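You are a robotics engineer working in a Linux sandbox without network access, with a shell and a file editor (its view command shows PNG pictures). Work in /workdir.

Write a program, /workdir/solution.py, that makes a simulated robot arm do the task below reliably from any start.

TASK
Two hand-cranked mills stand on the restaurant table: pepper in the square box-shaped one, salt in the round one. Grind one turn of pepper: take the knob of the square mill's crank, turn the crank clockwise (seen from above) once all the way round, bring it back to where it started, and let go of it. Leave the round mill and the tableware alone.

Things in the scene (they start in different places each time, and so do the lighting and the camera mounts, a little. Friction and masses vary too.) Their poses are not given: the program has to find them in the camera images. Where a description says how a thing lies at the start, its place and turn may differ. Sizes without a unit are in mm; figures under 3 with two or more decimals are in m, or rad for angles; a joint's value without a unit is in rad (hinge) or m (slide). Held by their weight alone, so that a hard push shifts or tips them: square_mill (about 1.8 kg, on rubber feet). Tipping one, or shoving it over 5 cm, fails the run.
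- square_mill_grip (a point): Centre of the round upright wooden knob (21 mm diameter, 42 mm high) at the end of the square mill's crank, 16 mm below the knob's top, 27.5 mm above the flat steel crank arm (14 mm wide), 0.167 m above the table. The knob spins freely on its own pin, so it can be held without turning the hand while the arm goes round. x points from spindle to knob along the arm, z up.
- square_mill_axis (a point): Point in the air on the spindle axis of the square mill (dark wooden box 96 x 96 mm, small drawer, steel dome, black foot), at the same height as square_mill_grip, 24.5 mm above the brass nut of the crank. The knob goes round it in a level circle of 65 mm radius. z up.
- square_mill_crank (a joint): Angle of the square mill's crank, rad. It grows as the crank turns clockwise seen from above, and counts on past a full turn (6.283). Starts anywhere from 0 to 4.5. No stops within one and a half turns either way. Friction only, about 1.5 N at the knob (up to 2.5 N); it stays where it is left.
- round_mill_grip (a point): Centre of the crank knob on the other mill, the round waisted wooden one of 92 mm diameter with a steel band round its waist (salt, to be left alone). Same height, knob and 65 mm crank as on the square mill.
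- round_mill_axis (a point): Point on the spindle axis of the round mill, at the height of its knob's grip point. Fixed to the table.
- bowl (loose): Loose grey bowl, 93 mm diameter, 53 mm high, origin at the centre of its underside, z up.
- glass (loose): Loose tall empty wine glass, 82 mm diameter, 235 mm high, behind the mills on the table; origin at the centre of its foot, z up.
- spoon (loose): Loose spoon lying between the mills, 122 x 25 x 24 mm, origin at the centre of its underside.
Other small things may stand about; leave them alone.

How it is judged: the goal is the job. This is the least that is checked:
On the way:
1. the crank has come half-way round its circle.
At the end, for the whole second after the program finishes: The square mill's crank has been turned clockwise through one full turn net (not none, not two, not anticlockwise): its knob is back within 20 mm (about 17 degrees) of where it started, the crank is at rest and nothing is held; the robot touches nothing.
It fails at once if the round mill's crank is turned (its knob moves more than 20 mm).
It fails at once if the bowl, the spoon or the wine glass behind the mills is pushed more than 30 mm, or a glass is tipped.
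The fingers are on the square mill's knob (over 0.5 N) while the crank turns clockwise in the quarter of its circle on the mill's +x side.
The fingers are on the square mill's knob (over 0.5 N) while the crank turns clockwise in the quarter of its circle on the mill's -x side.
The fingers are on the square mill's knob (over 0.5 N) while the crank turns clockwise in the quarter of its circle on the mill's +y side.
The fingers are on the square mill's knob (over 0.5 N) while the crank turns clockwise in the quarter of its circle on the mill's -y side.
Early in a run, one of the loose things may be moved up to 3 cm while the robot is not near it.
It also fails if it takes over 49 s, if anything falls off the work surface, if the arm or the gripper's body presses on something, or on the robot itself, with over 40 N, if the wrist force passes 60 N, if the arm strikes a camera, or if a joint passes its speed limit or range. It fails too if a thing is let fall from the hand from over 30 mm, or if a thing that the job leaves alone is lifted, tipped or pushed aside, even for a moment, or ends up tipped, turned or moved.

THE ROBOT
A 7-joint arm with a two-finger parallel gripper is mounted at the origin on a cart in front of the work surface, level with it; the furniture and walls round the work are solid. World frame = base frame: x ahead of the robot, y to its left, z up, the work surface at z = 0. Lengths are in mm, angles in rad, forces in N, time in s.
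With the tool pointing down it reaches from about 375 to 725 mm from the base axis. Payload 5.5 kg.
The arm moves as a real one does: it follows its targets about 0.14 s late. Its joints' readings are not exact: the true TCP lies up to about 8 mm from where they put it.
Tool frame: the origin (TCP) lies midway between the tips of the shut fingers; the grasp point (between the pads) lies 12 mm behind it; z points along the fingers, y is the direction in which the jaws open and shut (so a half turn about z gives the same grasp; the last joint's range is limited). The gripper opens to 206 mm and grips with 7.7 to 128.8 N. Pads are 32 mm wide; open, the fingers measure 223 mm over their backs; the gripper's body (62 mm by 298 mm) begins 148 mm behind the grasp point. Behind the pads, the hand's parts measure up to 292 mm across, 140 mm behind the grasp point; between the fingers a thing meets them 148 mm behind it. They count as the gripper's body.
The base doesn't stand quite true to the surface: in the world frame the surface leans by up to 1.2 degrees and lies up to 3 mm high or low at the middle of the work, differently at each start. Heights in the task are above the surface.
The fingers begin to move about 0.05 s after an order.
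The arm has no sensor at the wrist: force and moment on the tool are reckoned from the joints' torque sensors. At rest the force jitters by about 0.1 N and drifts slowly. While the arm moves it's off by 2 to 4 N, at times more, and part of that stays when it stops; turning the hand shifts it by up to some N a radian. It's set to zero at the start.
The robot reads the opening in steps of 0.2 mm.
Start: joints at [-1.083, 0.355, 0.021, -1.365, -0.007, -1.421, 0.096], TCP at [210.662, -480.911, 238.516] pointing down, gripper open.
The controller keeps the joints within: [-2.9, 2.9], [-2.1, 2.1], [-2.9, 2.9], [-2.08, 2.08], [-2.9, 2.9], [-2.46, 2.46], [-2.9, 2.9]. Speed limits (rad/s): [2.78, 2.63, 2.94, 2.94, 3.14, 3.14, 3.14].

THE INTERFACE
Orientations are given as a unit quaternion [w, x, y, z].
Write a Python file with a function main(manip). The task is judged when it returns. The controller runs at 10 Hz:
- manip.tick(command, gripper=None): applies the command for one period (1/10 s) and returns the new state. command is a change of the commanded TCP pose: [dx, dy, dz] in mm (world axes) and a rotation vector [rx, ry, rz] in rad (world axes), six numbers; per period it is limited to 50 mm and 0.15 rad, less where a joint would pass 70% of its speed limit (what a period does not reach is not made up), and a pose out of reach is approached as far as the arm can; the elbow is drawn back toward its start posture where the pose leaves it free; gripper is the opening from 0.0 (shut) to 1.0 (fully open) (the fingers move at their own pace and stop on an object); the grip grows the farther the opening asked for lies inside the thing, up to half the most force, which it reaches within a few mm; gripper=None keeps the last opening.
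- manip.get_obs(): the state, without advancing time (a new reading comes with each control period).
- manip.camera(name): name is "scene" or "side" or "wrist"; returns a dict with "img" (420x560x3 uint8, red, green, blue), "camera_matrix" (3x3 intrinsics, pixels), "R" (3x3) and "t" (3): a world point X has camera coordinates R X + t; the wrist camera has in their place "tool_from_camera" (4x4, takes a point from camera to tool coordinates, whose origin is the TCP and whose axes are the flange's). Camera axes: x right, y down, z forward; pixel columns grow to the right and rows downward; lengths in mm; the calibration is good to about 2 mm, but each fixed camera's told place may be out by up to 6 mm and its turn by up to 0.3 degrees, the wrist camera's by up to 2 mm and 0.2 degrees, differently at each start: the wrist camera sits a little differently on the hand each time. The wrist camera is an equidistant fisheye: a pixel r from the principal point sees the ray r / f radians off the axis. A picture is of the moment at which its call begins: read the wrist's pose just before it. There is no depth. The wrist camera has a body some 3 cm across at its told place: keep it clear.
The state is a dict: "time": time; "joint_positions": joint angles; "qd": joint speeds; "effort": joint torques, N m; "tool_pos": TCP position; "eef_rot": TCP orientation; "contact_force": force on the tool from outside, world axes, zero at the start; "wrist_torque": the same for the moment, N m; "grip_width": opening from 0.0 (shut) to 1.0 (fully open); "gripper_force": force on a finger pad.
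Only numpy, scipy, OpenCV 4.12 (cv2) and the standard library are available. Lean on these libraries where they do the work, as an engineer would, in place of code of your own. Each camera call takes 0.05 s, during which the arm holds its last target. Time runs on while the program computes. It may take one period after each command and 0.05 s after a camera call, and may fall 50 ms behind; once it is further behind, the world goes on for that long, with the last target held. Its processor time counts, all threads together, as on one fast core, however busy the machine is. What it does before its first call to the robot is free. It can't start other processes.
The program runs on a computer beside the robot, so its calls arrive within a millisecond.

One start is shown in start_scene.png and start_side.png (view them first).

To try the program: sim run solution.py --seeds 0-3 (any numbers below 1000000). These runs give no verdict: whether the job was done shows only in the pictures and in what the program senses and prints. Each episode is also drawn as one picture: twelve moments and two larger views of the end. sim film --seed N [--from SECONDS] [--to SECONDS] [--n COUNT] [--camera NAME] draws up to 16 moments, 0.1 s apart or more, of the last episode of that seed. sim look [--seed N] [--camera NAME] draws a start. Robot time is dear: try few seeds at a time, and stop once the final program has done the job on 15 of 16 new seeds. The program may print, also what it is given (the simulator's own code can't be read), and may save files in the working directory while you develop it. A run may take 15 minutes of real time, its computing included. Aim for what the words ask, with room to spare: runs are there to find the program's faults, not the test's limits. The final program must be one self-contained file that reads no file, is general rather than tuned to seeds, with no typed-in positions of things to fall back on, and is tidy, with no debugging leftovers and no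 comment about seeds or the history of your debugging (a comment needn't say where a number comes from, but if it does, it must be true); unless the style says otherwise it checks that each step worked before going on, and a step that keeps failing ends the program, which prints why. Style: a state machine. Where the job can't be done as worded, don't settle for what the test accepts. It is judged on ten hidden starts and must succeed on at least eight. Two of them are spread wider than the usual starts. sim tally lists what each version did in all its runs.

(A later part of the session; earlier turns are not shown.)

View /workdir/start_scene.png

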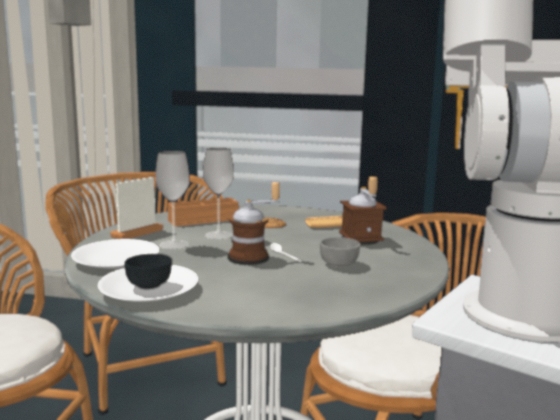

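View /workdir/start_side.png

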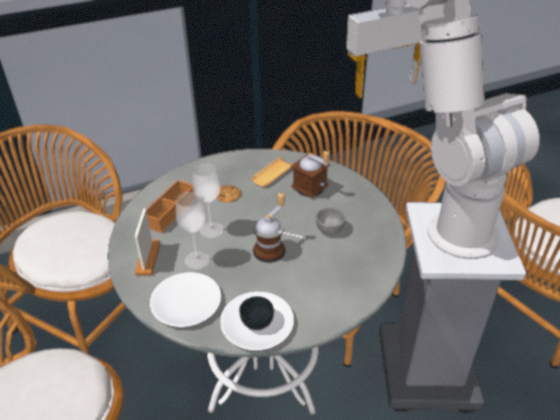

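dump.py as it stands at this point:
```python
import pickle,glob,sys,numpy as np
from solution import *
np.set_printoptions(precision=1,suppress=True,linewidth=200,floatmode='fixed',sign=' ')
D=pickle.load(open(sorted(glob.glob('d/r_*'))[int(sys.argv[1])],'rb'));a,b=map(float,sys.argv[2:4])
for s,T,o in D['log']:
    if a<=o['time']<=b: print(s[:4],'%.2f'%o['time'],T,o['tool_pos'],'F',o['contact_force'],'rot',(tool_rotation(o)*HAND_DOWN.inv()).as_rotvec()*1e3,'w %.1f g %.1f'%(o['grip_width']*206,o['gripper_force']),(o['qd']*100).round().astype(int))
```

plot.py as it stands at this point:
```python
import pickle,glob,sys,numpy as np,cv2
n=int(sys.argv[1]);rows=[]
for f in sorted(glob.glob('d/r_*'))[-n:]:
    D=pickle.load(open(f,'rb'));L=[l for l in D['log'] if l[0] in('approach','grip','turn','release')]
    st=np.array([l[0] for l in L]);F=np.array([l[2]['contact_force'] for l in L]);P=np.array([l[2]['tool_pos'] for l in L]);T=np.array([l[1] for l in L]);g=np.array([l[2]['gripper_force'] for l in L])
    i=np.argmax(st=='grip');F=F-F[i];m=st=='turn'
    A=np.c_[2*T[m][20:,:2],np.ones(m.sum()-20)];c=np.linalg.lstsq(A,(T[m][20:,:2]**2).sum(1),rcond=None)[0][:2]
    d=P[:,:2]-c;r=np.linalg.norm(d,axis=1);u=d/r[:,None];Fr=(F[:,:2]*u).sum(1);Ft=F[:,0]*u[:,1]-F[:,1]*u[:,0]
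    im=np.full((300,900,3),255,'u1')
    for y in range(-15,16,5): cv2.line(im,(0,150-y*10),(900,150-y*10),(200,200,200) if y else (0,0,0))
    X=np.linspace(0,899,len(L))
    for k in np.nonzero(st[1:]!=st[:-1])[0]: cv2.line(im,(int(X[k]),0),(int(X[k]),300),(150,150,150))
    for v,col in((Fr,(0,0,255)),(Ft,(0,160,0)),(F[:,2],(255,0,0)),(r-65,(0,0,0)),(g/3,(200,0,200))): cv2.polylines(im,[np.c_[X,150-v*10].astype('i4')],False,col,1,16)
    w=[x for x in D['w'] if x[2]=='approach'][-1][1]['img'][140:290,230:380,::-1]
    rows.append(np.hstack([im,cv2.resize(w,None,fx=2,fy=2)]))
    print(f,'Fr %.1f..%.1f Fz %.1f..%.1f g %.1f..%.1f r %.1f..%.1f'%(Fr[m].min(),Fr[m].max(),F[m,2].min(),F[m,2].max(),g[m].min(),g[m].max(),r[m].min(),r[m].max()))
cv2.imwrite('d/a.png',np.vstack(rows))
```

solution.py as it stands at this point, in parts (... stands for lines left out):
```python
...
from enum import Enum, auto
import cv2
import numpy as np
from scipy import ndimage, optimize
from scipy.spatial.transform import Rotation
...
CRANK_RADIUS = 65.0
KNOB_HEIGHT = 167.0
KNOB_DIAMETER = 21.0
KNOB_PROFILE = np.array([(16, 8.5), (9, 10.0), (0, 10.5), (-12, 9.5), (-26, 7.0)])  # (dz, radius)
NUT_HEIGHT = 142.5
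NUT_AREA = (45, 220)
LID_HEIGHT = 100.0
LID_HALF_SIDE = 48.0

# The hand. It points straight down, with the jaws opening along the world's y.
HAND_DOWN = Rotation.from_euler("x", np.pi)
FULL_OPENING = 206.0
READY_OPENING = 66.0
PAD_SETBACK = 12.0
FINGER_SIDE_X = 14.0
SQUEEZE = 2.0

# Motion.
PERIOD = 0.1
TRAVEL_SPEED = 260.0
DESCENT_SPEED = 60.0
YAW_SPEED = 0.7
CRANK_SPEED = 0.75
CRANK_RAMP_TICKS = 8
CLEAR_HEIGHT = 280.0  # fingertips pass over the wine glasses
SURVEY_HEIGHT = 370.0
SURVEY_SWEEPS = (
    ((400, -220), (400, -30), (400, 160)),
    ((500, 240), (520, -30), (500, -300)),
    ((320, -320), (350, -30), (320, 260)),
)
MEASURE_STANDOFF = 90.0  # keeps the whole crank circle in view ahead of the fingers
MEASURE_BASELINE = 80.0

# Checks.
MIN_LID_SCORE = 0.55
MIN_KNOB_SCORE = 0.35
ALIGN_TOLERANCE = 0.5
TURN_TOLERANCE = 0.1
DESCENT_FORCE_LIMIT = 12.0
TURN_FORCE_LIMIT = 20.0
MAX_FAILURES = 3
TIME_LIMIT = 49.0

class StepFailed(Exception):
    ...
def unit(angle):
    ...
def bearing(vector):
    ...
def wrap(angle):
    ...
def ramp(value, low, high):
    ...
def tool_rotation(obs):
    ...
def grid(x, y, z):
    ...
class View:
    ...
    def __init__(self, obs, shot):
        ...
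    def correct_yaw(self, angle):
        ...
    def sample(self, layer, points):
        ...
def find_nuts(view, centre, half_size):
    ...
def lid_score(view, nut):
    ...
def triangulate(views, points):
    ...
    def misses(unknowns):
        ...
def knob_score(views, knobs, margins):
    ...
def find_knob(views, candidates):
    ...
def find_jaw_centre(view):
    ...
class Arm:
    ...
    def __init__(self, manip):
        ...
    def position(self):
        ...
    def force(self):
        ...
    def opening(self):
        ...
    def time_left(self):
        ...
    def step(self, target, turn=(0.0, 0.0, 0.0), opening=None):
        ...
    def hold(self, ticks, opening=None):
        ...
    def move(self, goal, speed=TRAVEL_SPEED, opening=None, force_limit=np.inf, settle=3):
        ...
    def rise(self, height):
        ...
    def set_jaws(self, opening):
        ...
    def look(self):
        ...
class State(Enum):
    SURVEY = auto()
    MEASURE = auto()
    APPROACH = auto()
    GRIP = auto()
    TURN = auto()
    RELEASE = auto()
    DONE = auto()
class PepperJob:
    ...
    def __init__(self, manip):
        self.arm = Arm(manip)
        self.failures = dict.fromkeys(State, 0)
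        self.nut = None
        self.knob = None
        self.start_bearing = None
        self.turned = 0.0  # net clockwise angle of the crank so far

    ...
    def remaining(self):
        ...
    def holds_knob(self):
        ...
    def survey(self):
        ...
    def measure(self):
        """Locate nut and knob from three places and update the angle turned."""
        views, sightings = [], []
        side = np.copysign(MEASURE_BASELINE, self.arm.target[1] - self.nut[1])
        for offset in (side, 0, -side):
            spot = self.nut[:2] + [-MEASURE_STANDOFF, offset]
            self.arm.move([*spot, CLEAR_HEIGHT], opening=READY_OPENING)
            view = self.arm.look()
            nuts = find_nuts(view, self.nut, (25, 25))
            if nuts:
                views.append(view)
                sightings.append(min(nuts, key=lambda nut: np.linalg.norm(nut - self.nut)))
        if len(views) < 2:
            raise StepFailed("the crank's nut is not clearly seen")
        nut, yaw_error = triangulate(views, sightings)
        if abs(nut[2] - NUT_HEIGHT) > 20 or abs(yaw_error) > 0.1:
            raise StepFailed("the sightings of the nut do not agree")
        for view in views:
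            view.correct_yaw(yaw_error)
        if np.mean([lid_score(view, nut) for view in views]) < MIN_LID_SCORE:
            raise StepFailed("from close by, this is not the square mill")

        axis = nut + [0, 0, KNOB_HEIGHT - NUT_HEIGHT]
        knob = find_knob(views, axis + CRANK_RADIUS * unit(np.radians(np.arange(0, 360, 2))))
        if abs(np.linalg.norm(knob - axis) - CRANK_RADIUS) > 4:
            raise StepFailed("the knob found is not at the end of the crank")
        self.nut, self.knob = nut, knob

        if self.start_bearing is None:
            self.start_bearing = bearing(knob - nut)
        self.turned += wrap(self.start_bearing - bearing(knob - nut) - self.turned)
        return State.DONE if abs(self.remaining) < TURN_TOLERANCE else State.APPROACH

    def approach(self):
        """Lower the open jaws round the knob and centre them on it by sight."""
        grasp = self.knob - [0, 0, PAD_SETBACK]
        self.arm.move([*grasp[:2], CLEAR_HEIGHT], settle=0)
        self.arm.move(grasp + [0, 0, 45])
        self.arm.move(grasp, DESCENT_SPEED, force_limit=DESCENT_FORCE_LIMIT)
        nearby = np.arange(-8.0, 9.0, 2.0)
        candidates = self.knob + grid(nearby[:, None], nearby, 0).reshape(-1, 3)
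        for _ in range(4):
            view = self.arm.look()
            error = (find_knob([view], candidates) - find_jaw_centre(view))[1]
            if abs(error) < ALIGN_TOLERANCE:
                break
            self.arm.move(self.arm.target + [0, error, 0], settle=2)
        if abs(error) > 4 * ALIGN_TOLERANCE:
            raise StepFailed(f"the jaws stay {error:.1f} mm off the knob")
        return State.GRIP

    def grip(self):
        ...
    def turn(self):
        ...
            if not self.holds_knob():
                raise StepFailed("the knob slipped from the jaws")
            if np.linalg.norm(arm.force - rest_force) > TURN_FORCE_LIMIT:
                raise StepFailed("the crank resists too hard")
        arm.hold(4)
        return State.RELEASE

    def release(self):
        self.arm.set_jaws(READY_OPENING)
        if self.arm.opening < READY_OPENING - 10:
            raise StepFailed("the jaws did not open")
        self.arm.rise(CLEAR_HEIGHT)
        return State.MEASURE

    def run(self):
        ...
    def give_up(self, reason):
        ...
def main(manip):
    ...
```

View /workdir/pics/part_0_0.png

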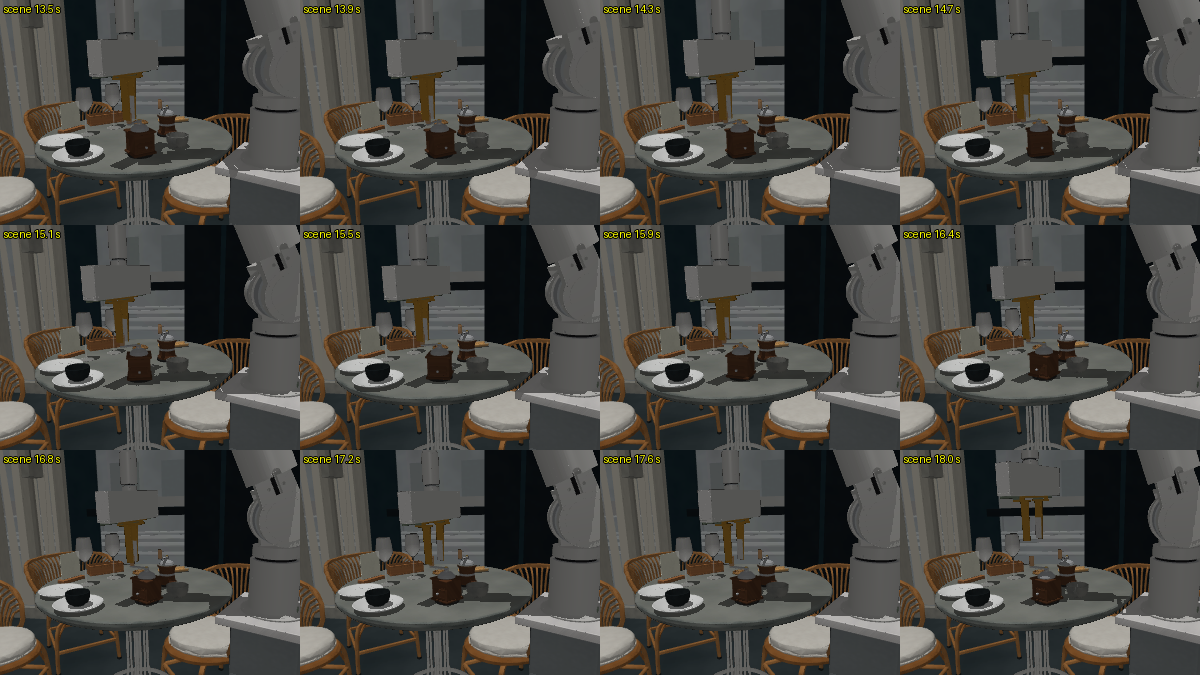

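```bash
cd /workdir; python3 - <<'E'
s=open('solution.py').read()
a=s.index('    def approach');b=s.index('    def release')
s=s[:a]+'''    def sight_grasp(self):
        """Correct the grasp's y from one picture of the knob and both fingers.

        The pads are wide enough to take up any error in x.
        """
        view = self.arm.look()
        nearby = np.arange(-8.0, 9.0, 2.0)
        knob = find_knob([view], self.knob + grid(nearby[:, None], nearby, 0).reshape(-1, 3))
        self.grasp[1] = (view.tcp + knob - find_jaw_centre(view))[1]

    def approach(self):
        """Lower the open jaws round the knob and centre them on it by sight."""
        arm = self.arm
        self.grasp = self.knob - [0, 0, PAD_SETBACK]
        arm.move([*self.grasp[:2], CLEAR_HEIGHT], settle=0)
        arm.move(self.grasp + [0, 0, HOVER_GAP])
        self.sight_grasp()
        arm.move(self.grasp, DESCENT_SPEED, force_limit=DESCENT_FORCE_LIMIT)
        self.sight_grasp()
        for _ in range(12):
            if abs(arm.position[1] - self.grasp[1]) < ALIGN_GOAL:
                break
            arm.step(self.grasp)
        if np.linalg.norm(arm.position - self.grasp) > ALIGN_TOLERANCE:
            raise StepFailed("the jaws do not centre on the knob")
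        return State.GRIP

    def grip(self):
        """Close little by little to a light grip; a hard one would rock the mill off its feet."""
        arm = self.arm
        arm.set_jaws(KNOB_DIAMETER + 1.5)
        for opening in KNOB_DIAMETER - np.arange(-0.6, 2.5, GRIP_STEP):
            arm.hold(1, opening)
            if arm.obs["gripper_force"] > GRIP_FORCE:
                break
        arm.hold(2)
        if not self.holds_knob():
            raise StepFailed(f"no knob between the jaws (opening {arm.opening:.1f} mm)")
        return State.TURN

    def turn(self):
        """Carry the knob round the spindle for the rest of the turn; the hand itself does not turn.

        The hand bears down a little, to keep the mill on its feet, and gives way along the crank arm.
        """
        arm, angle, turned_before = self.arm, self.remaining, self.turned
        first = bearing(self.knob - self.nut)
        centre = self.grasp - CRANK_RADIUS * unit(first)
        cruise = np.ones(int(abs(angle) / (CRANK_SPEED * PERIOD)) + 1)
        speeds = np.convolve(cruise, np.ones(CRANK_RAMP_TICKS))
        speeds = np.pad(speeds, (4, 3))
        give = lift = 0.0
        for swept in angle * np.cumsum(speeds) / speeds.sum():
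            outward = unit(first - swept)
            force = arm.force - self.free_force
            if not self.holds_knob():
                raise StepFailed("the knob slipped from the jaws")
            if np.linalg.norm(force) > TURN_FORCE_LIMIT:
                raise StepFailed("the crank resists too hard")
            give = np.clip(RADIAL_MEMORY * give + RADIAL_GAIN * force @ outward, -MAX_GIVE, MAX_GIVE)
            lift = np.clip(lift + VERTICAL_GAIN * (force[2] - DOWN_FORCE), -MAX_GIVE, MAX_GIVE)
            arm.step(centre + (CRANK_RADIUS + give) * outward + [0, 0, lift])
            self.turned = turned_before + swept
        return State.RELEASE

'''+s[b:]
s=s.replace('''        arm.set_jaws(KNOB_DIAMETER + 1.5)
''','''        self.free_force = arm.force
        arm.set_jaws(KNOB_DIAMETER + 1.5)
''')
s=s.replace("SQUEEZE = 2.0\n","GRIP_STEP = 0.15\nGRIP_FORCE = 4.0\n").replace("CRANK_SPEED = 0.75\nCRANK_RAMP_TICKS = 8\n","HOVER_GAP = 45.0\n")
s=s.replace("# Checks.\n","""# Cranking.
CRANK_SPEED = 0.42
CRANK_RAMP_TICKS = 10
DOWN_FORCE = 4.0
VERTICAL_GAIN = 0.025  # mm per N and period
RADIAL_GAIN = 0.07  # mm per N and period
RADIAL_MEMORY = 0.92  # share of the radial give kept from one period to the next
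MAX_GIVE = 5.0

# Checks.
""").replace("ALIGN_TOLERANCE = 0.5","ALIGN_GOAL = 0.4\nALIGN_TOLERANCE = 3.0")
s=s.replace("        self.knob = None\n","        self.knob = None\n        self.grasp = None\n        self.free_force = None  # force reading with nothing touched\n")
s=s.replace("find_nuts(view, self.nut, (25, 25))","find_nuts(view, self.nut, (50, 50))")
open('solution.py','w').write(s)
t=open('tail.txt').read()
t=t.replace("        if r.st=='survey': print('  lid',n[:2],round(float(x),2),end='')","        if r.st=='survey': print('  %.2f'%x,end='')")
t=t.replace("print('  knob',x,","print('  knob',x.round(1),").replace("; print('  jaw',x,'off %.2f'%(x-v.tcp)[1])","")
open('tail.txt','w').write(t)
p=open('plot.py').read()
p=p.replace("in('approach','grip'","in('grip'").replace("w=[x for x in D['w'] if x[2]=='approach'][-1][1]['img'][140:290,230:380,::-1]","W=[x[1]['img'][50:200,230:380,::-1] for x in D['w'] if x[2]=='measure'];w=np.hstack([W[1],W[-2]])")
open('plot.py','w').write(p)
E
cat solution.py tail.txt > dev.py; sim run dev.py --seeds 0-2; python3 plot.py 3
```

View /workdir/d/a.png

```text
seed 0: ran (35.65 s)
  peaks (forces smoothed over 0.04 s; joint_speed as a share of its limit): {'wrist_N': 13.09, 'joint_speed': 0.29}
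  printed:
      0.00  -0.01  0.95  0.00  0.94  -0.01
      knob [424.8 275.9 171.9] [0.88, 0.92, 0.87]
    measure t 9.3 nut [429.5 212.1 147.4] r 64.0 b 94.2
      knob [426.1 276.3 171.9] [0.84]
      knob [426.6 275.7 171.9] [0.88]
    grip t 13.6 w 20.8 f 5.6
      knob [424.1 268.8 170.6] [0.85, 0.9, 0.87]
    measure t 34.3 nut [426.9 204.7 146.1] r 64.2 b 92.6
    Done: the crank has turned 361.6 degrees clockwise.
    d/r_1799216543546023981.pkl
seed 1: ran (37.65 s)
  peaks (forces smoothed over 0.04 s; joint_speed as a share of its limit): {'wrist_N': 12.38, 'joint_speed': 0.29}
  printed:
      1.00  1.00  0.00  0.00
      knob [ 521.1 -190.7  164. ] [0.86, 0.87, 0.86]
    measure t 10.1 nut [ 455.9 -194.1  139.5] r 65.3 b 3.0
      knob [ 520.3 -191.6  164. ] [0.86]
      knob [ 520.4 -191.9  164. ] [0.87]
    grip t 15.2 w 20.8 f 5.7
      knob [ 520.4 -190.9  164.7] [0.84, 0.87, 0.85]
    measure t 36.3 nut [ 455.5 -195.9  140.2] r 65.1 b 4.4
    Done: the crank has turned 358.5 degrees clockwise.
    d/r_1799216545846788893.pkl
seed 2: ran (46.0 s)
  peaks (forces smoothed over 0.04 s; joint_speed as a share of its limit): {'wrist_N': 13.96, 'joint_speed': 0.29}
  printed:
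      0.00  0.00  1.00  1.00
      knob [487.  161.5 165.9] [0.89, 0.94, 0.92]
    measure t 9.3 nut [540.  124.8 141.4] r 64.4 b 145.3
      knob [487.6 162.2 165.9] [0.93]
      knob [487.9 161.6 165.9] [0.96]
    grip t 13.8 w 20.8 f 6.0
      knob [488.8 160.  165. ] [0.82, 0.95, 0.91]
    measure t 34.4 nut [537.  117.1 140.5] r 64.5 b 138.3
      knob [489.2 160.4 165. ] [0.92]
      knob [489.4 160.  165. ] [0.95]
    grip t 38.8 w 21.0 f 4.7
      knob [482.6 154.5 165. ] [0.87, 0.94, 0.92]
    measure t 44.6 nut [535.8 117.6 140.5] r 64.7 b 145.3
    Done: the crank has turned 360.0 degrees clockwise.
    d/r_1799216557514657986.pkl
seed 0 drawn, picture: /workdir/pics/film_11_0.png
seed 1 drawn, picture: /workdir/pics/film_11_1.png
seed 2 drawn, picture: /workdir/pics/film_11_2.png
3 run
d/r_1799216543546023981.pkl Fr -4.5..9.0 Fz -8.0..12.8 g 5.2..6.6 r 64.4..69.6
d/r_1799216545846788893.pkl Fr -4.5..6.8 Fz -6.7..13.1 g 5.2..6.0 r 64.1..67.8
d/r_1799216557514657986.pkl Fr -4.0..8.5 Fz -10.8..12.2 g 4.1..7.0 r 62.7..70.2
```

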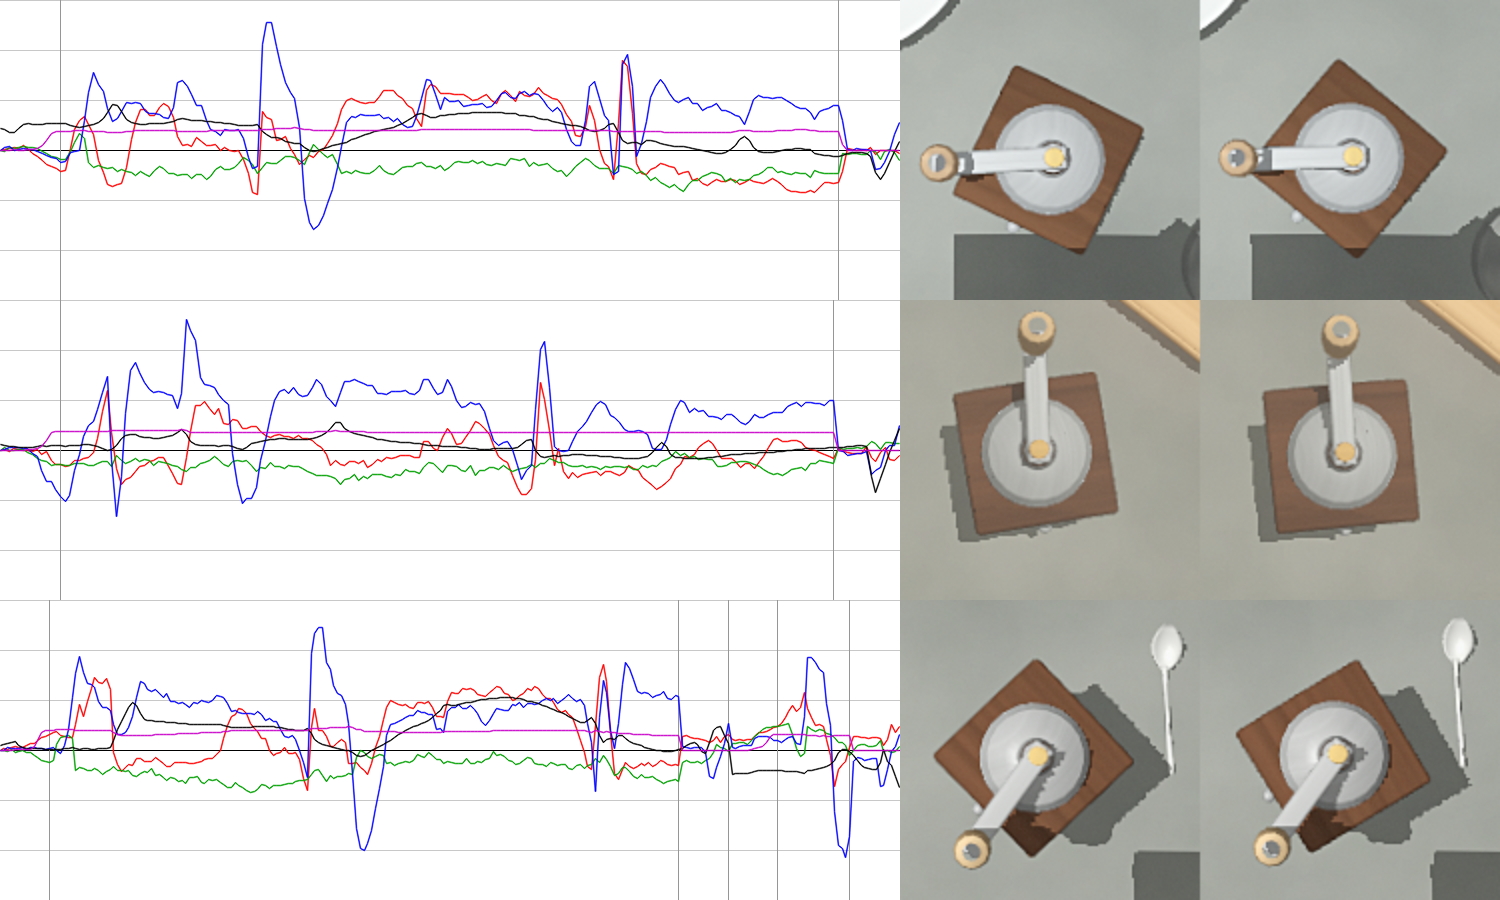

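```bash
cd /workdir; python3 dump.py 3 13.2 24 | cut -c6- | sed 's/w 2.\..//'
cat solution.py > air.py; cat >> air.py <<'E'
import pickle,time
def main(m):
    j=PepperJob(m);j.survey();j.measure();a=j.arm
    c=j.nut+[-85,0,70]; first=np.pi/2; L=[]
    a.move([*(c+65*unit(first))[:2],280]);a.move(c+65*unit(first),60);a.hold(10);f0=a.force
    for rep in (0,1):
        n=(150,100)[rep]
        for s in np.linspace(0,2*np.pi,n+1)[1:]:
            a.step(c+65*unit(first-s)); nut=[]
            if rep:
                o=m.get_obs();sh=m.camera('wrist');nut=(o,sh)
            L.append((rep,s,a.target,a.obs,nut))
    pickle.dump((c,f0,j.nut,L),open('d/air_%d.pkl'%round(j.nut[1]),'wb'))
E
sim run air.py --seeds 0-1; ls d
```

```text
13.20 [ 424.8  274.8  159.9] [ 425.1  274.4  160.2] F [-5.7 -3.0 -1.2] rot [ 0.1 -1.3 -0.2]  g 1.3 [ 1  0 -2  0  1  0 -1]
13.30 [ 424.8  274.8  159.9] [ 425.1  274.4  160.2] F [-5.9 -3.4 -1.5] rot [ 0.1 -1.3 -0.2]  g 2.9 [ 1  0 -2  0  1  0 -1]
13.40 [ 424.8  274.8  159.9] [ 425.1  274.4  160.2] F [-6.2 -3.7 -1.6] rot [ 0.1 -1.3 -0.2]  g 5.1 [ 1  0 -1  0  1  0 -1]
13.50 [ 424.8  274.8  159.9] [ 425.1  274.4  160.2] F [-6.3 -3.9 -1.7] rot [ 0.2 -1.3 -0.2]  g 5.6 [ 1  0 -1  0  0  0  0]
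13.60 [ 424.8  274.8  159.9] [ 425.2  274.4  160.2] F [-6.5 -4.2 -2.1] rot [ 0.2 -1.4 -0.2]  g 5.6 [ 1  0 -1  0  1  0  0]
13.70 [ 424.8  274.1  159.8] [ 425.2  274.4  160.2] F [-6.4 -4.0 -2.0] rot [ 0.2 -1.4 -0.0]  g 5.6 [ 1  0 -1  0  1  0 -1]
13.80 [ 424.9  273.9  159.6] [ 425.1  274.3  160.2] F [-5.8 -1.8 -1.2] rot [ 0.5 -1.2  0.1]  g 5.6 [ 0  0 -1  0  1  0 -1]
13.90 [ 424.8  274.0  159.5] [ 425.0  274.1  160.3] F [-5.0  0.1 -1.1] rot [ 0.7 -1.1  0.1]  g 5.7 [ 1  0 -1  0  1  0 -1]
14.00 [ 424.8  274.1  159.4] [ 424.9  274.0  160.3] F [-4.1  1.1 -1.0] rot [ 0.7 -1.2  0.2]  g 5.8 [ 1  0 -1  0  0  0  0]
14.10 [ 425.1  274.4  159.3] [ 424.9  274.1  160.2] F [-4.7  1.4  2.0] rot [ 0.5 -1.1  0.3]  g 5.7 [ 1  1 -1  1  0  0  0]
14.20 [ 425.6  274.7  159.3] [ 425.1  274.2  160.0] F [-7.0  0.5  4.8] rot [ 0.3 -1.0  0.3]  g 5.6 [ 1  1 -1  1  0  0  0]
14.30 [ 426.4  274.9  159.3] [ 425.7  274.4  159.9] F [-7.4 -0.5  6.9] rot [ 0.3 -1.3  0.2]  g 5.6 [ 0  1 -1  2  0  0 -1]
14.40 [ 427.5  275.0  159.4] [ 426.7  274.6  159.9] F [-7.2 -3.0  5.6] rot [ 0.4 -1.9  0.2]  g 5.5 [ 0  2 -1  2  0  0 -1]
14.50 [ 428.9  274.9  159.5] [ 427.9  275.0  159.9] F [-7.4 -4.2  4.9] rot [ 0.6 -2.7  0.7]  g 5.4 [ 0  2 -1  3  0  0 -2]
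14.60 [ 430.6  274.7  159.5] [ 429.2  275.7  159.8] F [-7.5 -5.4  3.3] rot [ 1.0 -3.5  2.0]  g 5.3 [ 0  2  0  3  0  0 -2]
14.70 [ 432.5  274.4  159.5] [ 430.4  276.4  159.8] F [-7.5 -5.5  1.9] rot [ 1.0 -3.8  4.0]  g 5.3 [ 0  3  0  4  0 -3 -3]
14.80 [ 434.6  274.0  159.5] [ 431.4  276.3  159.8] F [-7.9 -5.3  2.2] rot [ 0.4 -2.5  4.9]  g 5.3 [-3  3  0  5  1 -2 -3]
14.90 [ 437.0  273.5  159.4] [ 433.6  275.5  159.8] F [-7.8 -5.2  3.0] rot [ 0.6 -1.9  3.6]  g 5.4 [-5  3  0  5  0 -2 -3]
15.00 [ 439.7  272.9  159.4] [ 436.4  274.5  159.9] F [-8.0 -3.4  3.9] rot [ 0.8 -2.0  1.9]  g 5.5 [-5  4  0  6  0 -2 -4]
15.10 [ 442.3  272.4  159.4] [ 439.4  273.8  160.0] F [-7.7 -0.5  3.7] rot [ 1.6 -2.2  0.5]  g 5.6 [-5  4  0  6  0 -2 -4]
15.20 [ 445.0  271.9  159.5] [ 442.4  273.1  160.1] F [-7.5  1.3  3.9] rot [ 1.9 -2.5 -0.3]  g 5.8 [-4  4  0  6  0 -2 -4]
15.30 [ 447.6  271.4  159.5] [ 445.1  272.4  160.1] F [-6.8  2.5  3.7] rot [ 1.8 -2.4 -0.8]  g 5.9 [-4  4  0  6  0 -2 -4]
15.40 [ 450.3  270.9  159.5] [ 447.8  271.7  160.1] F [-6.8  2.6  3.0] rot [ 1.8 -2.4 -1.3]  g 5.9 [-4  4  0  6  0 -2 -4]
15.50 [ 453.0  270.2  159.5] [ 450.4  270.9  160.1] F [-7.0  2.2  2.7] rot [ 1.6 -2.3 -1.8]  g 5.9 [-4  4  0  6  0 -2 -4]
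15.60 [ 455.6  269.4  159.5] [ 453.1  270.0  160.1] F [-6.3  2.0  2.8] rot [ 1.5 -2.1 -2.4]  g 5.9 [-4  4  0  6  0 -2 -4]
15.70 [ 458.2  268.4  159.5] [ 455.7  268.9  160.1] F [-5.5  2.6  2.7] rot [ 1.3 -2.0 -3.0]  g 5.9 [-5  4  0  5  0 -2 -4]
15.80 [ 460.7  267.4  159.4] [ 458.3  267.7  160.1] F [-5.3  3.1  2.3] rot [ 1.2 -1.9 -3.5]  g 5.9 [-5  3  0  5  0 -2 -4]
15.90 [ 463.2  266.2  159.4] [ 460.9  266.4  160.1] F [-5.6  3.0  2.2] rot [ 1.1 -1.8 -4.1]  g 5.9 [-5  3  0  5  0 -2 -4]
16.00 [ 465.7  264.9  159.4] [ 463.0  265.4  160.0] F [-6.0  2.1  3.3] rot [ 1.0 -1.1 -3.9]  g 5.7 [-5  3  2  5  0 -3 -4]
16.10 [ 468.1  263.5  159.4] [ 464.8  264.6  159.8] F [-7.1  0.6  5.8] rot [ 1.0  0.1 -2.8]  g 5.6 [-5  3  2  4  0 -2 -5]
16.20 [ 470.3  261.8  159.5] [ 466.8  263.3  159.8] F [-7.4 -0.2  6.1] rot [ 1.1  0.7 -2.4]  g 5.6 [-5  2  0  4  0 -2 -5]
16.30 [ 472.4  259.9  159.5] [ 469.1  261.6  159.8] F [-7.3 -0.1  5.4] rot [ 1.1  0.7 -2.7]  g 5.6 [-5  2  0  4  0 -1 -5]
16.40 [ 474.4  258.0  159.6] [ 471.3  259.8  159.8] F [-7.7  0.1  4.7] rot [ 1.2  0.6 -2.8]  g 5.6 [-5  2  0  3  0 -1 -5]
16.50 [ 476.3  256.0  159.6] [ 473.3  258.1  159.8] F [-6.6  0.6  3.6] rot [ 1.3  0.6 -2.7]  g 5.6 [-5  2  0  3  0 -1 -5]
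16.60 [ 478.2  254.0  159.6] [ 475.2  256.4  159.8] F [-6.8  0.4  3.6] rot [ 1.5  0.7 -2.2]  g 5.6 [-5  2  1  2  0 -1 -5]
16.70 [ 480.0  251.9  159.6] [ 477.3  254.3  159.9] F [-7.4  0.5  2.1] rot [ 0.8  0.2 -1.2]  g 5.7 [-5  1  0  2 -1 -1 -5]
16.80 [ 481.7  249.7  159.6] [ 479.2  252.2  159.8] F [-7.0  0.3  1.1] rot [ 0.4 -0.1 -0.7]  g 5.7 [-5  1  0  2  0 -1 -5]
16.90 [ 483.2  247.5  159.5] [ 481.0  250.0  159.8] F [-6.5 -0.1  1.0] rot [ 0.2 -0.3 -0.5]  g 5.7 [-5  1  0  2  0  0 -5]
17.00 [ 484.7  245.1  159.5] [ 482.7  247.8  159.8] F [-6.6 -0.7  0.6] rot [ 0.1 -0.5 -0.2]  g 5.7 [-5  1  0  1  0  0 -5]
17.10 [ 486.1  242.8  159.4] [ 484.2  245.5  159.8] F [-6.5 -0.2  1.2] rot [ 0.1 -0.6  0.0]  g 5.7 [-5  1  0  1  0  0 -5]
17.20 [ 487.4  240.3  159.4] [ 485.7  243.3  159.8] F [-6.8 -0.3  1.1] rot [ 0.2 -0.7  0.3]  g 5.7 [-5  0  0  0  0  0 -5]
17.30 [ 488.6  237.8  159.3] [ 487.0  241.0  159.7] F [-6.6 -0.5  1.1] rot [ 0.2 -0.8  0.7]  g 5.7 [-5  0  0  0  0  0 -5]
17.40 [ 489.6  235.3  159.3] [ 488.2  238.7  159.7] F [-6.3 -0.8  1.2] rot [ 0.2 -0.8  1.1]  g 5.8 [-5  0  0  0  0  0 -5]
17.50 [ 490.6  232.7  159.2] [ 489.3  236.4  159.7] F [-6.8 -1.7  0.3] rot [ 0.2 -0.8  1.6]  g 5.8 [-5  0  0  0  0  0 -5]
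17.60 [ 491.4  230.1  159.1] [ 490.3  234.1  159.7] F [-8.2 -1.9 -1.6] rot [ 0.2 -0.7  2.1]  g 5.7 [-5  0  0  0  0  0 -5]
17.70 [ 492.0  227.5  159.0] [ 491.4  231.9  159.7] F [-10.1  -2.2  -2.7] rot [ 0.2 -0.6  2.8]  g 5.7 [-4  0  0  0  0  0 -5]
17.80 [ 492.4  224.7  158.9] [ 492.3  229.5  159.6] F [-10.7  -1.2  -2.5] rot [-0.0 -0.5  3.3]  g 5.7 [-4  0 -1 -1  0  0 -5]
17.90 [ 492.7  222.0  158.7] [ 492.8  225.8  159.2] F [-2.4  0.8  9.7] rot [-1.6  0.3  2.4]  g 6.1 [-4  0 -3 -2  0  0 -5]
18.00 [ 493.4  219.4  158.9] [ 493.5  222.3  158.7] F [-2.8  0.1 11.9] rot [-2.9  0.8  1.4]  g 6.2 [-4  0 -1 -2  0  0 -5]
18.10 [ 494.0  216.8  159.1] [ 493.8  219.3  158.2] F [-2.9 -0.1 11.9] rot [-3.9  2.0  1.5]  g 6.3 [-4  0  0 -1  0  0 -5]
18.20 [ 494.4  214.1  159.3] [ 494.2  216.5  158.2] F [-4.9 -0.4  9.5] rot [-4.3  2.4  1.8]  g 6.4 [-4 -1 -1 -2  0  0 -5]
18.30 [ 494.6  211.4  159.5] [ 494.4  213.6  158.3] F [-4.7 -0.8  7.7] rot [-4.8  2.9  2.0]  g 6.5 [-4 -1 -1 -2  0  0 -5]
18.40 [ 494.7  208.6  159.6] [ 494.4  210.6  158.3] F [-4.4 -1.2  5.9] rot [-5.5  3.5  2.1]  g 6.5 [-4 -2 -1 -2  0  0 -5]
18.50 [ 494.6  205.9  159.6] [ 494.5  207.6  158.3] F [-5.5 -1.3  4.9] rot [-6.0  3.7  2.2]  g 6.6 [-4 -2 -1 -3  0  1 -5]
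18.60 [ 494.4  203.2  159.7] [ 494.3  204.7  158.3] F [-6.1 -1.1  4.3] rot [-6.6  3.9  2.5]  g 6.6 [-4 -2 -1 -3  0  1 -5]
18.70 [ 494.0  200.5  159.7] [ 494.1  202.2  158.4] F [-7.0 -0.7  1.4] rot [-5.7  3.4  2.2]  g 6.5 [-3 -4 -2 -5  3  3 -5]
18.80 [ 493.4  197.8  159.7] [ 493.6  200.0  158.7] F [-6.5 -0.4 -5.7] rot [-3.6  2.4  1.2]  g 6.3 [-3 -4 -2 -6  2  3 -5]
18.90 [ 492.8  195.2  159.4] [ 492.9  197.4  159.0] F [-6.1 -1.7 -8.1] rot [-2.6  1.7  0.7]  g 6.1 [-3 -4 -2 -5  1  2 -5]
19.00 [ 492.1  192.5  159.1] [ 492.4  194.8  159.2] F [-6.5 -2.3 -8.8] rot [-1.8  1.1  0.3]  g 6.0 [-3 -3 -2 -5  1  3 -4]
19.10 [ 491.3  190.0  158.8] [ 492.0  192.4  159.3] F [-5.8 -2.0 -8.4] rot [-1.1  0.2  0.1]  g 5.9 [-3 -3 -2 -5  1  3 -4]
19.20 [ 490.4  187.4  158.6] [ 491.6  190.0  159.2] F [-5.5 -1.5 -7.4] rot [-0.6 -0.7  0.1]  g 5.9 [-3 -3 -2 -5  1  3 -4]
19.30 [ 489.4  184.9  158.3] [ 491.1  187.6  159.1] F [-4.8 -1.4 -6.3] rot [-0.3 -1.5  0.0]  g 5.9 [-2 -3 -2 -5  1  3 -4]
19.40 [ 488.4  182.4  158.0] [ 490.4  185.1  159.0] F [-4.1 -2.0 -4.9] rot [-0.0 -2.1 -0.0]  g 5.9 [-2 -3 -2 -5  1  3 -4]
19.50 [ 487.3  179.9  157.8] [ 489.6  182.7  158.9] F [-2.6 -1.6 -2.7] rot [ 0.1 -2.6 -0.1]  g 5.9 [-2 -3 -2 -6  1  3 -4]
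19.60 [ 486.1  177.4  157.7] [ 488.7  180.2  158.8] F [-1.0 -1.4 -0.5] rot [ 0.2 -2.9 -0.1]  g 5.9 [-2 -3 -2 -6  1  2 -4]
19.70 [ 485.0  174.9  157.6] [ 487.6  177.6  158.7] F [-0.2 -2.2  1.9] rot [ 0.1 -3.0 -0.2]  g 5.9 [-2 -3 -2 -6  1  2 -4]
19.80 [ 483.7  172.5  157.6] [ 486.5  175.0  158.6] F [-0.0 -2.4  2.5] rot [-0.1 -3.2 -0.2]  g 5.9 [-2 -3 -2 -6  1  2 -4]
19.90 [ 482.3  170.1  157.5] [ 485.3  172.5  158.6] F [-0.4 -2.7  2.4] rot [-0.1 -3.2 -0.3]  g 5.9 [-2 -4 -2 -6  1  2 -4]
20.00 [ 480.8  167.8  157.5] [ 483.9  170.0  158.5] F [-0.4 -2.7  2.6] rot [-0.2 -3.1 -0.4]  g 5.9 [-2 -4 -2 -6  1  2 -4]
20.10 [ 479.2  165.5  157.5] [ 482.4  167.6  158.5] F [-0.5 -2.7  2.6] rot [-0.3 -3.1 -0.4]  g 5.9 [-1 -4 -2 -6  1  2 -3]
20.20 [ 477.4  163.4  157.5] [ 480.8  165.3  158.5] F [-0.4 -3.0  2.6] rot [-0.4 -3.0 -0.5]  g 5.9 [-1 -4 -2 -7  1  2 -3]
20.30 [ 475.6  161.3  157.5] [ 479.1  163.0  158.5] F [-0.7 -3.6  2.5] rot [-0.5 -3.0 -0.5]  g 5.9 [-1 -4 -2 -7  1  2 -3]
20.40 [ 473.6  159.3  157.5] [ 477.3  160.8  158.4] F [-0.7 -4.4  2.6] rot [-0.6 -2.9 -0.5]  g 5.9 [-1 -4 -2 -7  1  2 -3]
20.50 [ 471.6  157.3  157.4] [ 475.3  158.7  158.4] F [-0.0 -4.7  2.2] rot [-0.7 -2.9 -0.6]  g 5.9 [ 0 -4 -2 -7  1  2 -3]
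20.60 [ 469.5  155.4  157.4] [ 473.3  156.7  158.4] F [ 0.0 -4.8  2.4] rot [-0.8 -2.8 -0.6]  g 5.9 [ 0 -5 -2 -7  1  2 -3]
20.70 [ 467.4  153.6  157.4] [ 471.2  154.7  158.4] F [-0.0 -5.0  1.9] rot [-0.9 -2.8 -0.6]  g 5.9 [ 0 -5 -2 -7  0  2 -2]
20.80 [ 465.1  151.9  157.4] [ 469.0  152.8  158.3] F [-0.6 -5.0  2.3] rot [-0.9 -2.7 -0.7]  g 5.9 [ 0 -5 -2 -7  0  2 -2]
20.90 [ 462.7  150.4  157.3] [ 466.7  150.9  158.3] F [-1.3 -5.2  1.6] rot [-1.0 -2.5 -1.1]  g 5.9 [ 0 -5 -2 -7  1  2 -2]
21.00 [ 460.3  149.0  157.3] [ 464.3  149.0  158.2] F [-1.9 -4.8  1.3] rot [-1.0 -2.1 -1.8]  g 5.9 [ 0 -5 -2 -8  1  2 -1]
21.10 [ 457.7  147.7  157.2] [ 461.8  147.3  158.0] F [-2.2 -4.8  1.5] rot [-0.8 -1.8 -2.8]  g 5.9 [ 0 -5 -2 -8  1  2 -1]
21.20 [ 455.1  146.5  157.2] [ 459.3  145.6  157.9] F [-3.0 -4.1  2.5] rot [-0.4 -1.4 -4.0]  g 6.0 [ 0 -5 -2 -8  1  2 -1]
21.30 [ 452.5  145.5  157.2] [ 456.7  144.2  157.8] F [-3.5 -3.6  4.2] rot [-0.0 -1.1 -5.0]  g 6.0 [ 2 -5 -2 -8  0  2  0]
21.40 [ 449.7  144.7  157.2] [ 454.1  143.3  157.8] F [-1.9 -6.8  6.2] rot [-0.4 -1.4 -4.3]  g 6.2 [ 3 -5 -2 -8  0  2  0]
21.50 [ 447.1  143.8  157.3] [ 451.4  142.6  157.9] F [-1.8 -7.6  6.1] rot [-0.7 -1.7 -3.4]  g 6.1 [ 3 -5 -2 -7  0  2  0]
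21.60 [ 444.3  142.9  157.3] [ 448.7  141.6  158.0] F [-2.0 -7.5  4.6] rot [-1.0 -1.7 -2.9]  g 6.1 [ 2 -5 -2 -8  0  2  0]
21.70 [ 441.6  142.2  157.4] [ 445.8  140.6  158.0] F [-2.7 -7.0  3.2] rot [-1.4 -1.4 -2.4]  g 6.1 [ 3 -5 -2 -8  0  2  0]
21.80 [ 438.8  141.6  157.4] [ 442.9  139.9  157.9] F [-2.5 -7.1  4.4] rot [-1.4 -1.1 -1.9]  g 6.1 [ 3 -5 -2 -8  0  2  0]
21.90 [ 435.9  141.2  157.4] [ 440.0  139.3  157.9] F [-2.9 -7.2  4.0] rot [-1.3 -0.9 -1.1]  g 6.1 [ 3 -5 -2 -8  0  2  0]
22.00 [ 433.1  140.9  157.4] [ 437.1  138.8  157.9] F [-3.7 -7.2  3.9] rot [-1.4 -0.7 -0.5]  g 6.1 [ 3 -5 -2 -8  0  2  2]
22.10 [ 430.2  140.7  157.4] [ 434.2  138.5  157.9] F [-4.0 -7.4  4.1] rot [-1.4 -0.5 -0.5]  g 6.1 [ 4 -5 -2 -7  0  2  2]
22.20 [ 427.3  140.7  157.5] [ 431.2  138.3  157.9] F [-4.2 -7.4  3.5] rot [-1.4 -0.4 -0.5]  g 6.1 [ 4 -5 -2 -7  0  2  2]
22.30 [ 424.5  140.8  157.5] [ 428.2  138.2  157.9] F [-4.4 -7.2  3.6] rot [-1.5 -0.2 -0.5]  g 6.1 [ 4 -5 -2 -7  0  2  2]
22.40 [ 421.6  141.0  157.5] [ 425.3  138.2  157.9] F [-4.8 -6.9  3.7] rot [-1.5 -0.0 -0.5]  g 6.1 [ 4 -5 -1 -7  0  2  3]
22.50 [ 418.7  141.4  157.5] [ 422.3  138.4  157.9] F [-4.7 -7.1  3.7] rot [-1.5  0.1 -0.5]  g 6.1 [ 5 -5 -1 -7  0  2  3]
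22.60 [ 415.9  141.9  157.5] [ 419.4  138.7  157.8] F [-5.2 -7.4  3.8] rot [-1.5  0.3 -0.5]  g 6.1 [ 5 -5 -1 -7  0  2  4]
22.70 [ 413.1  142.4  157.5] [ 416.4  139.2  157.8] F [-5.2 -7.7  3.4] rot [-1.5  0.4 -0.5]  g 6.1 [ 5 -5 -1 -7  0  2  4]
22.80 [ 410.2  143.1  157.5] [ 413.5  139.8  157.8] F [-5.2 -7.1  3.5] rot [-1.4  0.6 -0.5]  g 6.1 [ 5 -5 -1 -6  0  1  4]
22.90 [ 407.5  144.0  157.5] [ 410.7  140.5  157.8] F [-5.6 -6.8  4.0] rot [-1.4  0.7 -0.6]  g 6.1 [ 5 -5 -1 -6  0  1  4]
23.00 [ 404.8  145.0  157.5] [ 407.8  141.4  157.8] F [-5.9 -7.8  4.8] rot [-1.3  0.8 -0.6]  g 6.1 [ 6 -5 -1 -6  0  1  5]
23.10 [ 402.1  146.0  157.6] [ 405.0  142.4  157.8] F [-6.2 -8.0  4.9] rot [-1.1  1.0 -0.7]  g 6.1 [ 6 -4 -1 -6  0  1  5]
23.20 [ 399.4  147.1  157.6] [ 402.2  143.5  157.8] F [-7.0 -7.3  4.4] rot [-1.0  1.1 -0.7]  g 6.1 [ 6 -4 -1 -6  0  1  5]
23.30 [ 396.8  148.4  157.6] [ 399.5  144.7  157.8] F [-6.8 -6.7  4.3] rot [-0.8  1.2 -0.7]  g 6.1 [ 6 -4 -1 -5  0  1  6]
23.40 [ 394.3  149.8  157.7] [ 396.8  146.2  157.9] F [-7.4 -7.6  4.7] rot [-0.5  1.2 -1.1]  g 6.1 [ 7 -4  0 -5  0  1  6]
23.50 [ 391.8  151.3  157.7] [ 394.2  147.8  157.9] F [-7.6 -7.1  4.9] rot [-0.4  1.4 -0.9]  g 6.1 [ 6 -4  0 -5  0  1  6]
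23.60 [ 389.4  152.9  157.7] [ 391.6  149.4  157.9] F [-7.2 -7.3  4.6] rot [-0.1  1.5 -0.9]  g 6.0 [ 7 -4  0 -4  0  1  6]
23.70 [ 387.0  154.6  157.8] [ 389.1  151.1  157.9] F [-7.8 -7.2  4.7] rot [ 0.2  1.5 -0.9]  g 6.0 [ 7 -3  0 -4  0  1  6]
23.80 [ 384.7  156.4  157.8] [ 386.8  153.1  157.9] F [-8.3 -7.8  4.7] rot [ 0.5  1.4 -1.4]  g 6.0 [ 7 -3  0 -4  0  1  7]
23.90 [ 382.5  158.3  157.8] [ 384.4  155.1  158.0] F [-8.2 -7.2  4.0] rot [ 0.7  1.5 -1.1]  g 5.9 [ 7 -3  0 -4  0  1  7]
24.00 [ 380.4  160.3  157.9] [ 382.2  157.2  158.0] F [-8.4 -6.8  3.5] rot [ 1.1  1.4 -1.3]  g 5.9 [ 7 -3  0 -3  0  1  8]
seed 0: stopped at 42.60 s: the program stopped with an error, or used up its computing time (42.6 s)
  peaks (forces smoothed over 0.04 s; joint_speed as a share of its limit): {'wrist_N': 2.53, 'joint_speed': 0.29}
  printed:
    Traceback (most recent call last):
      File "/workdir/air.py", line 492, in main
        pickle.dump((c,f0,j.nut,L),open('d/air_%d.pkl'%round(j.nut[1]),'wb'))
        ~~~~~~~~~~~^^^^^^^^^^^^^^^^^^^^^^^^^^^^^^^^^^^^^^^^^^^^^^^^^^^^^^^^^^
    OSError: [Errno 27] File too large
seed 1: stopped at 43.90 s: the program stopped with an error, or used up its computing time (43.9 s)
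  peaks (forces smoothed over 0.04 s; joint_speed as a share of its limit): {'wrist_N': 2.54, 'joint_speed': 0.29}
  printed:
    Traceback (most recent call last):
      File "/workdir/air.py", line 492, in main
        pickle.dump((c,f0,j.nut,L),open('d/air_%d.pkl'%round(j.nut[1]),'wb'))
        ~~~~~~~~~~~^^^^^^^^^^^^^^^^^^^^^^^^^^^^^^^^^^^^^^^^^^^^^^^^^^^^^^^^^^
    OSError: [Errno 27] File too large
seed 0 drawn, picture: /workdir/pics/film_13_0.png
seed 1 drawn, picture: /workdir/pics/film_13_1.png
2 run
a.png
air_-194.pkl
air_212.pkl
b.png
m0.png
m1.png
m2.png
m3.png
p0_1799215032935789390.pkl
p1_1799215551938381074.pkl
p1_1799215552183280579.pkl
p1_1799215552926670217.pkl
p1_1799215556376950506.pkl
r_1799216428263749346.pkl
r_1799216455691920841.pkl
r_1799216460675779018.pkl
r_1799216543546023981.pkl
r_1799216545846788893.pkl
r_1799216557514657986.pkl
```

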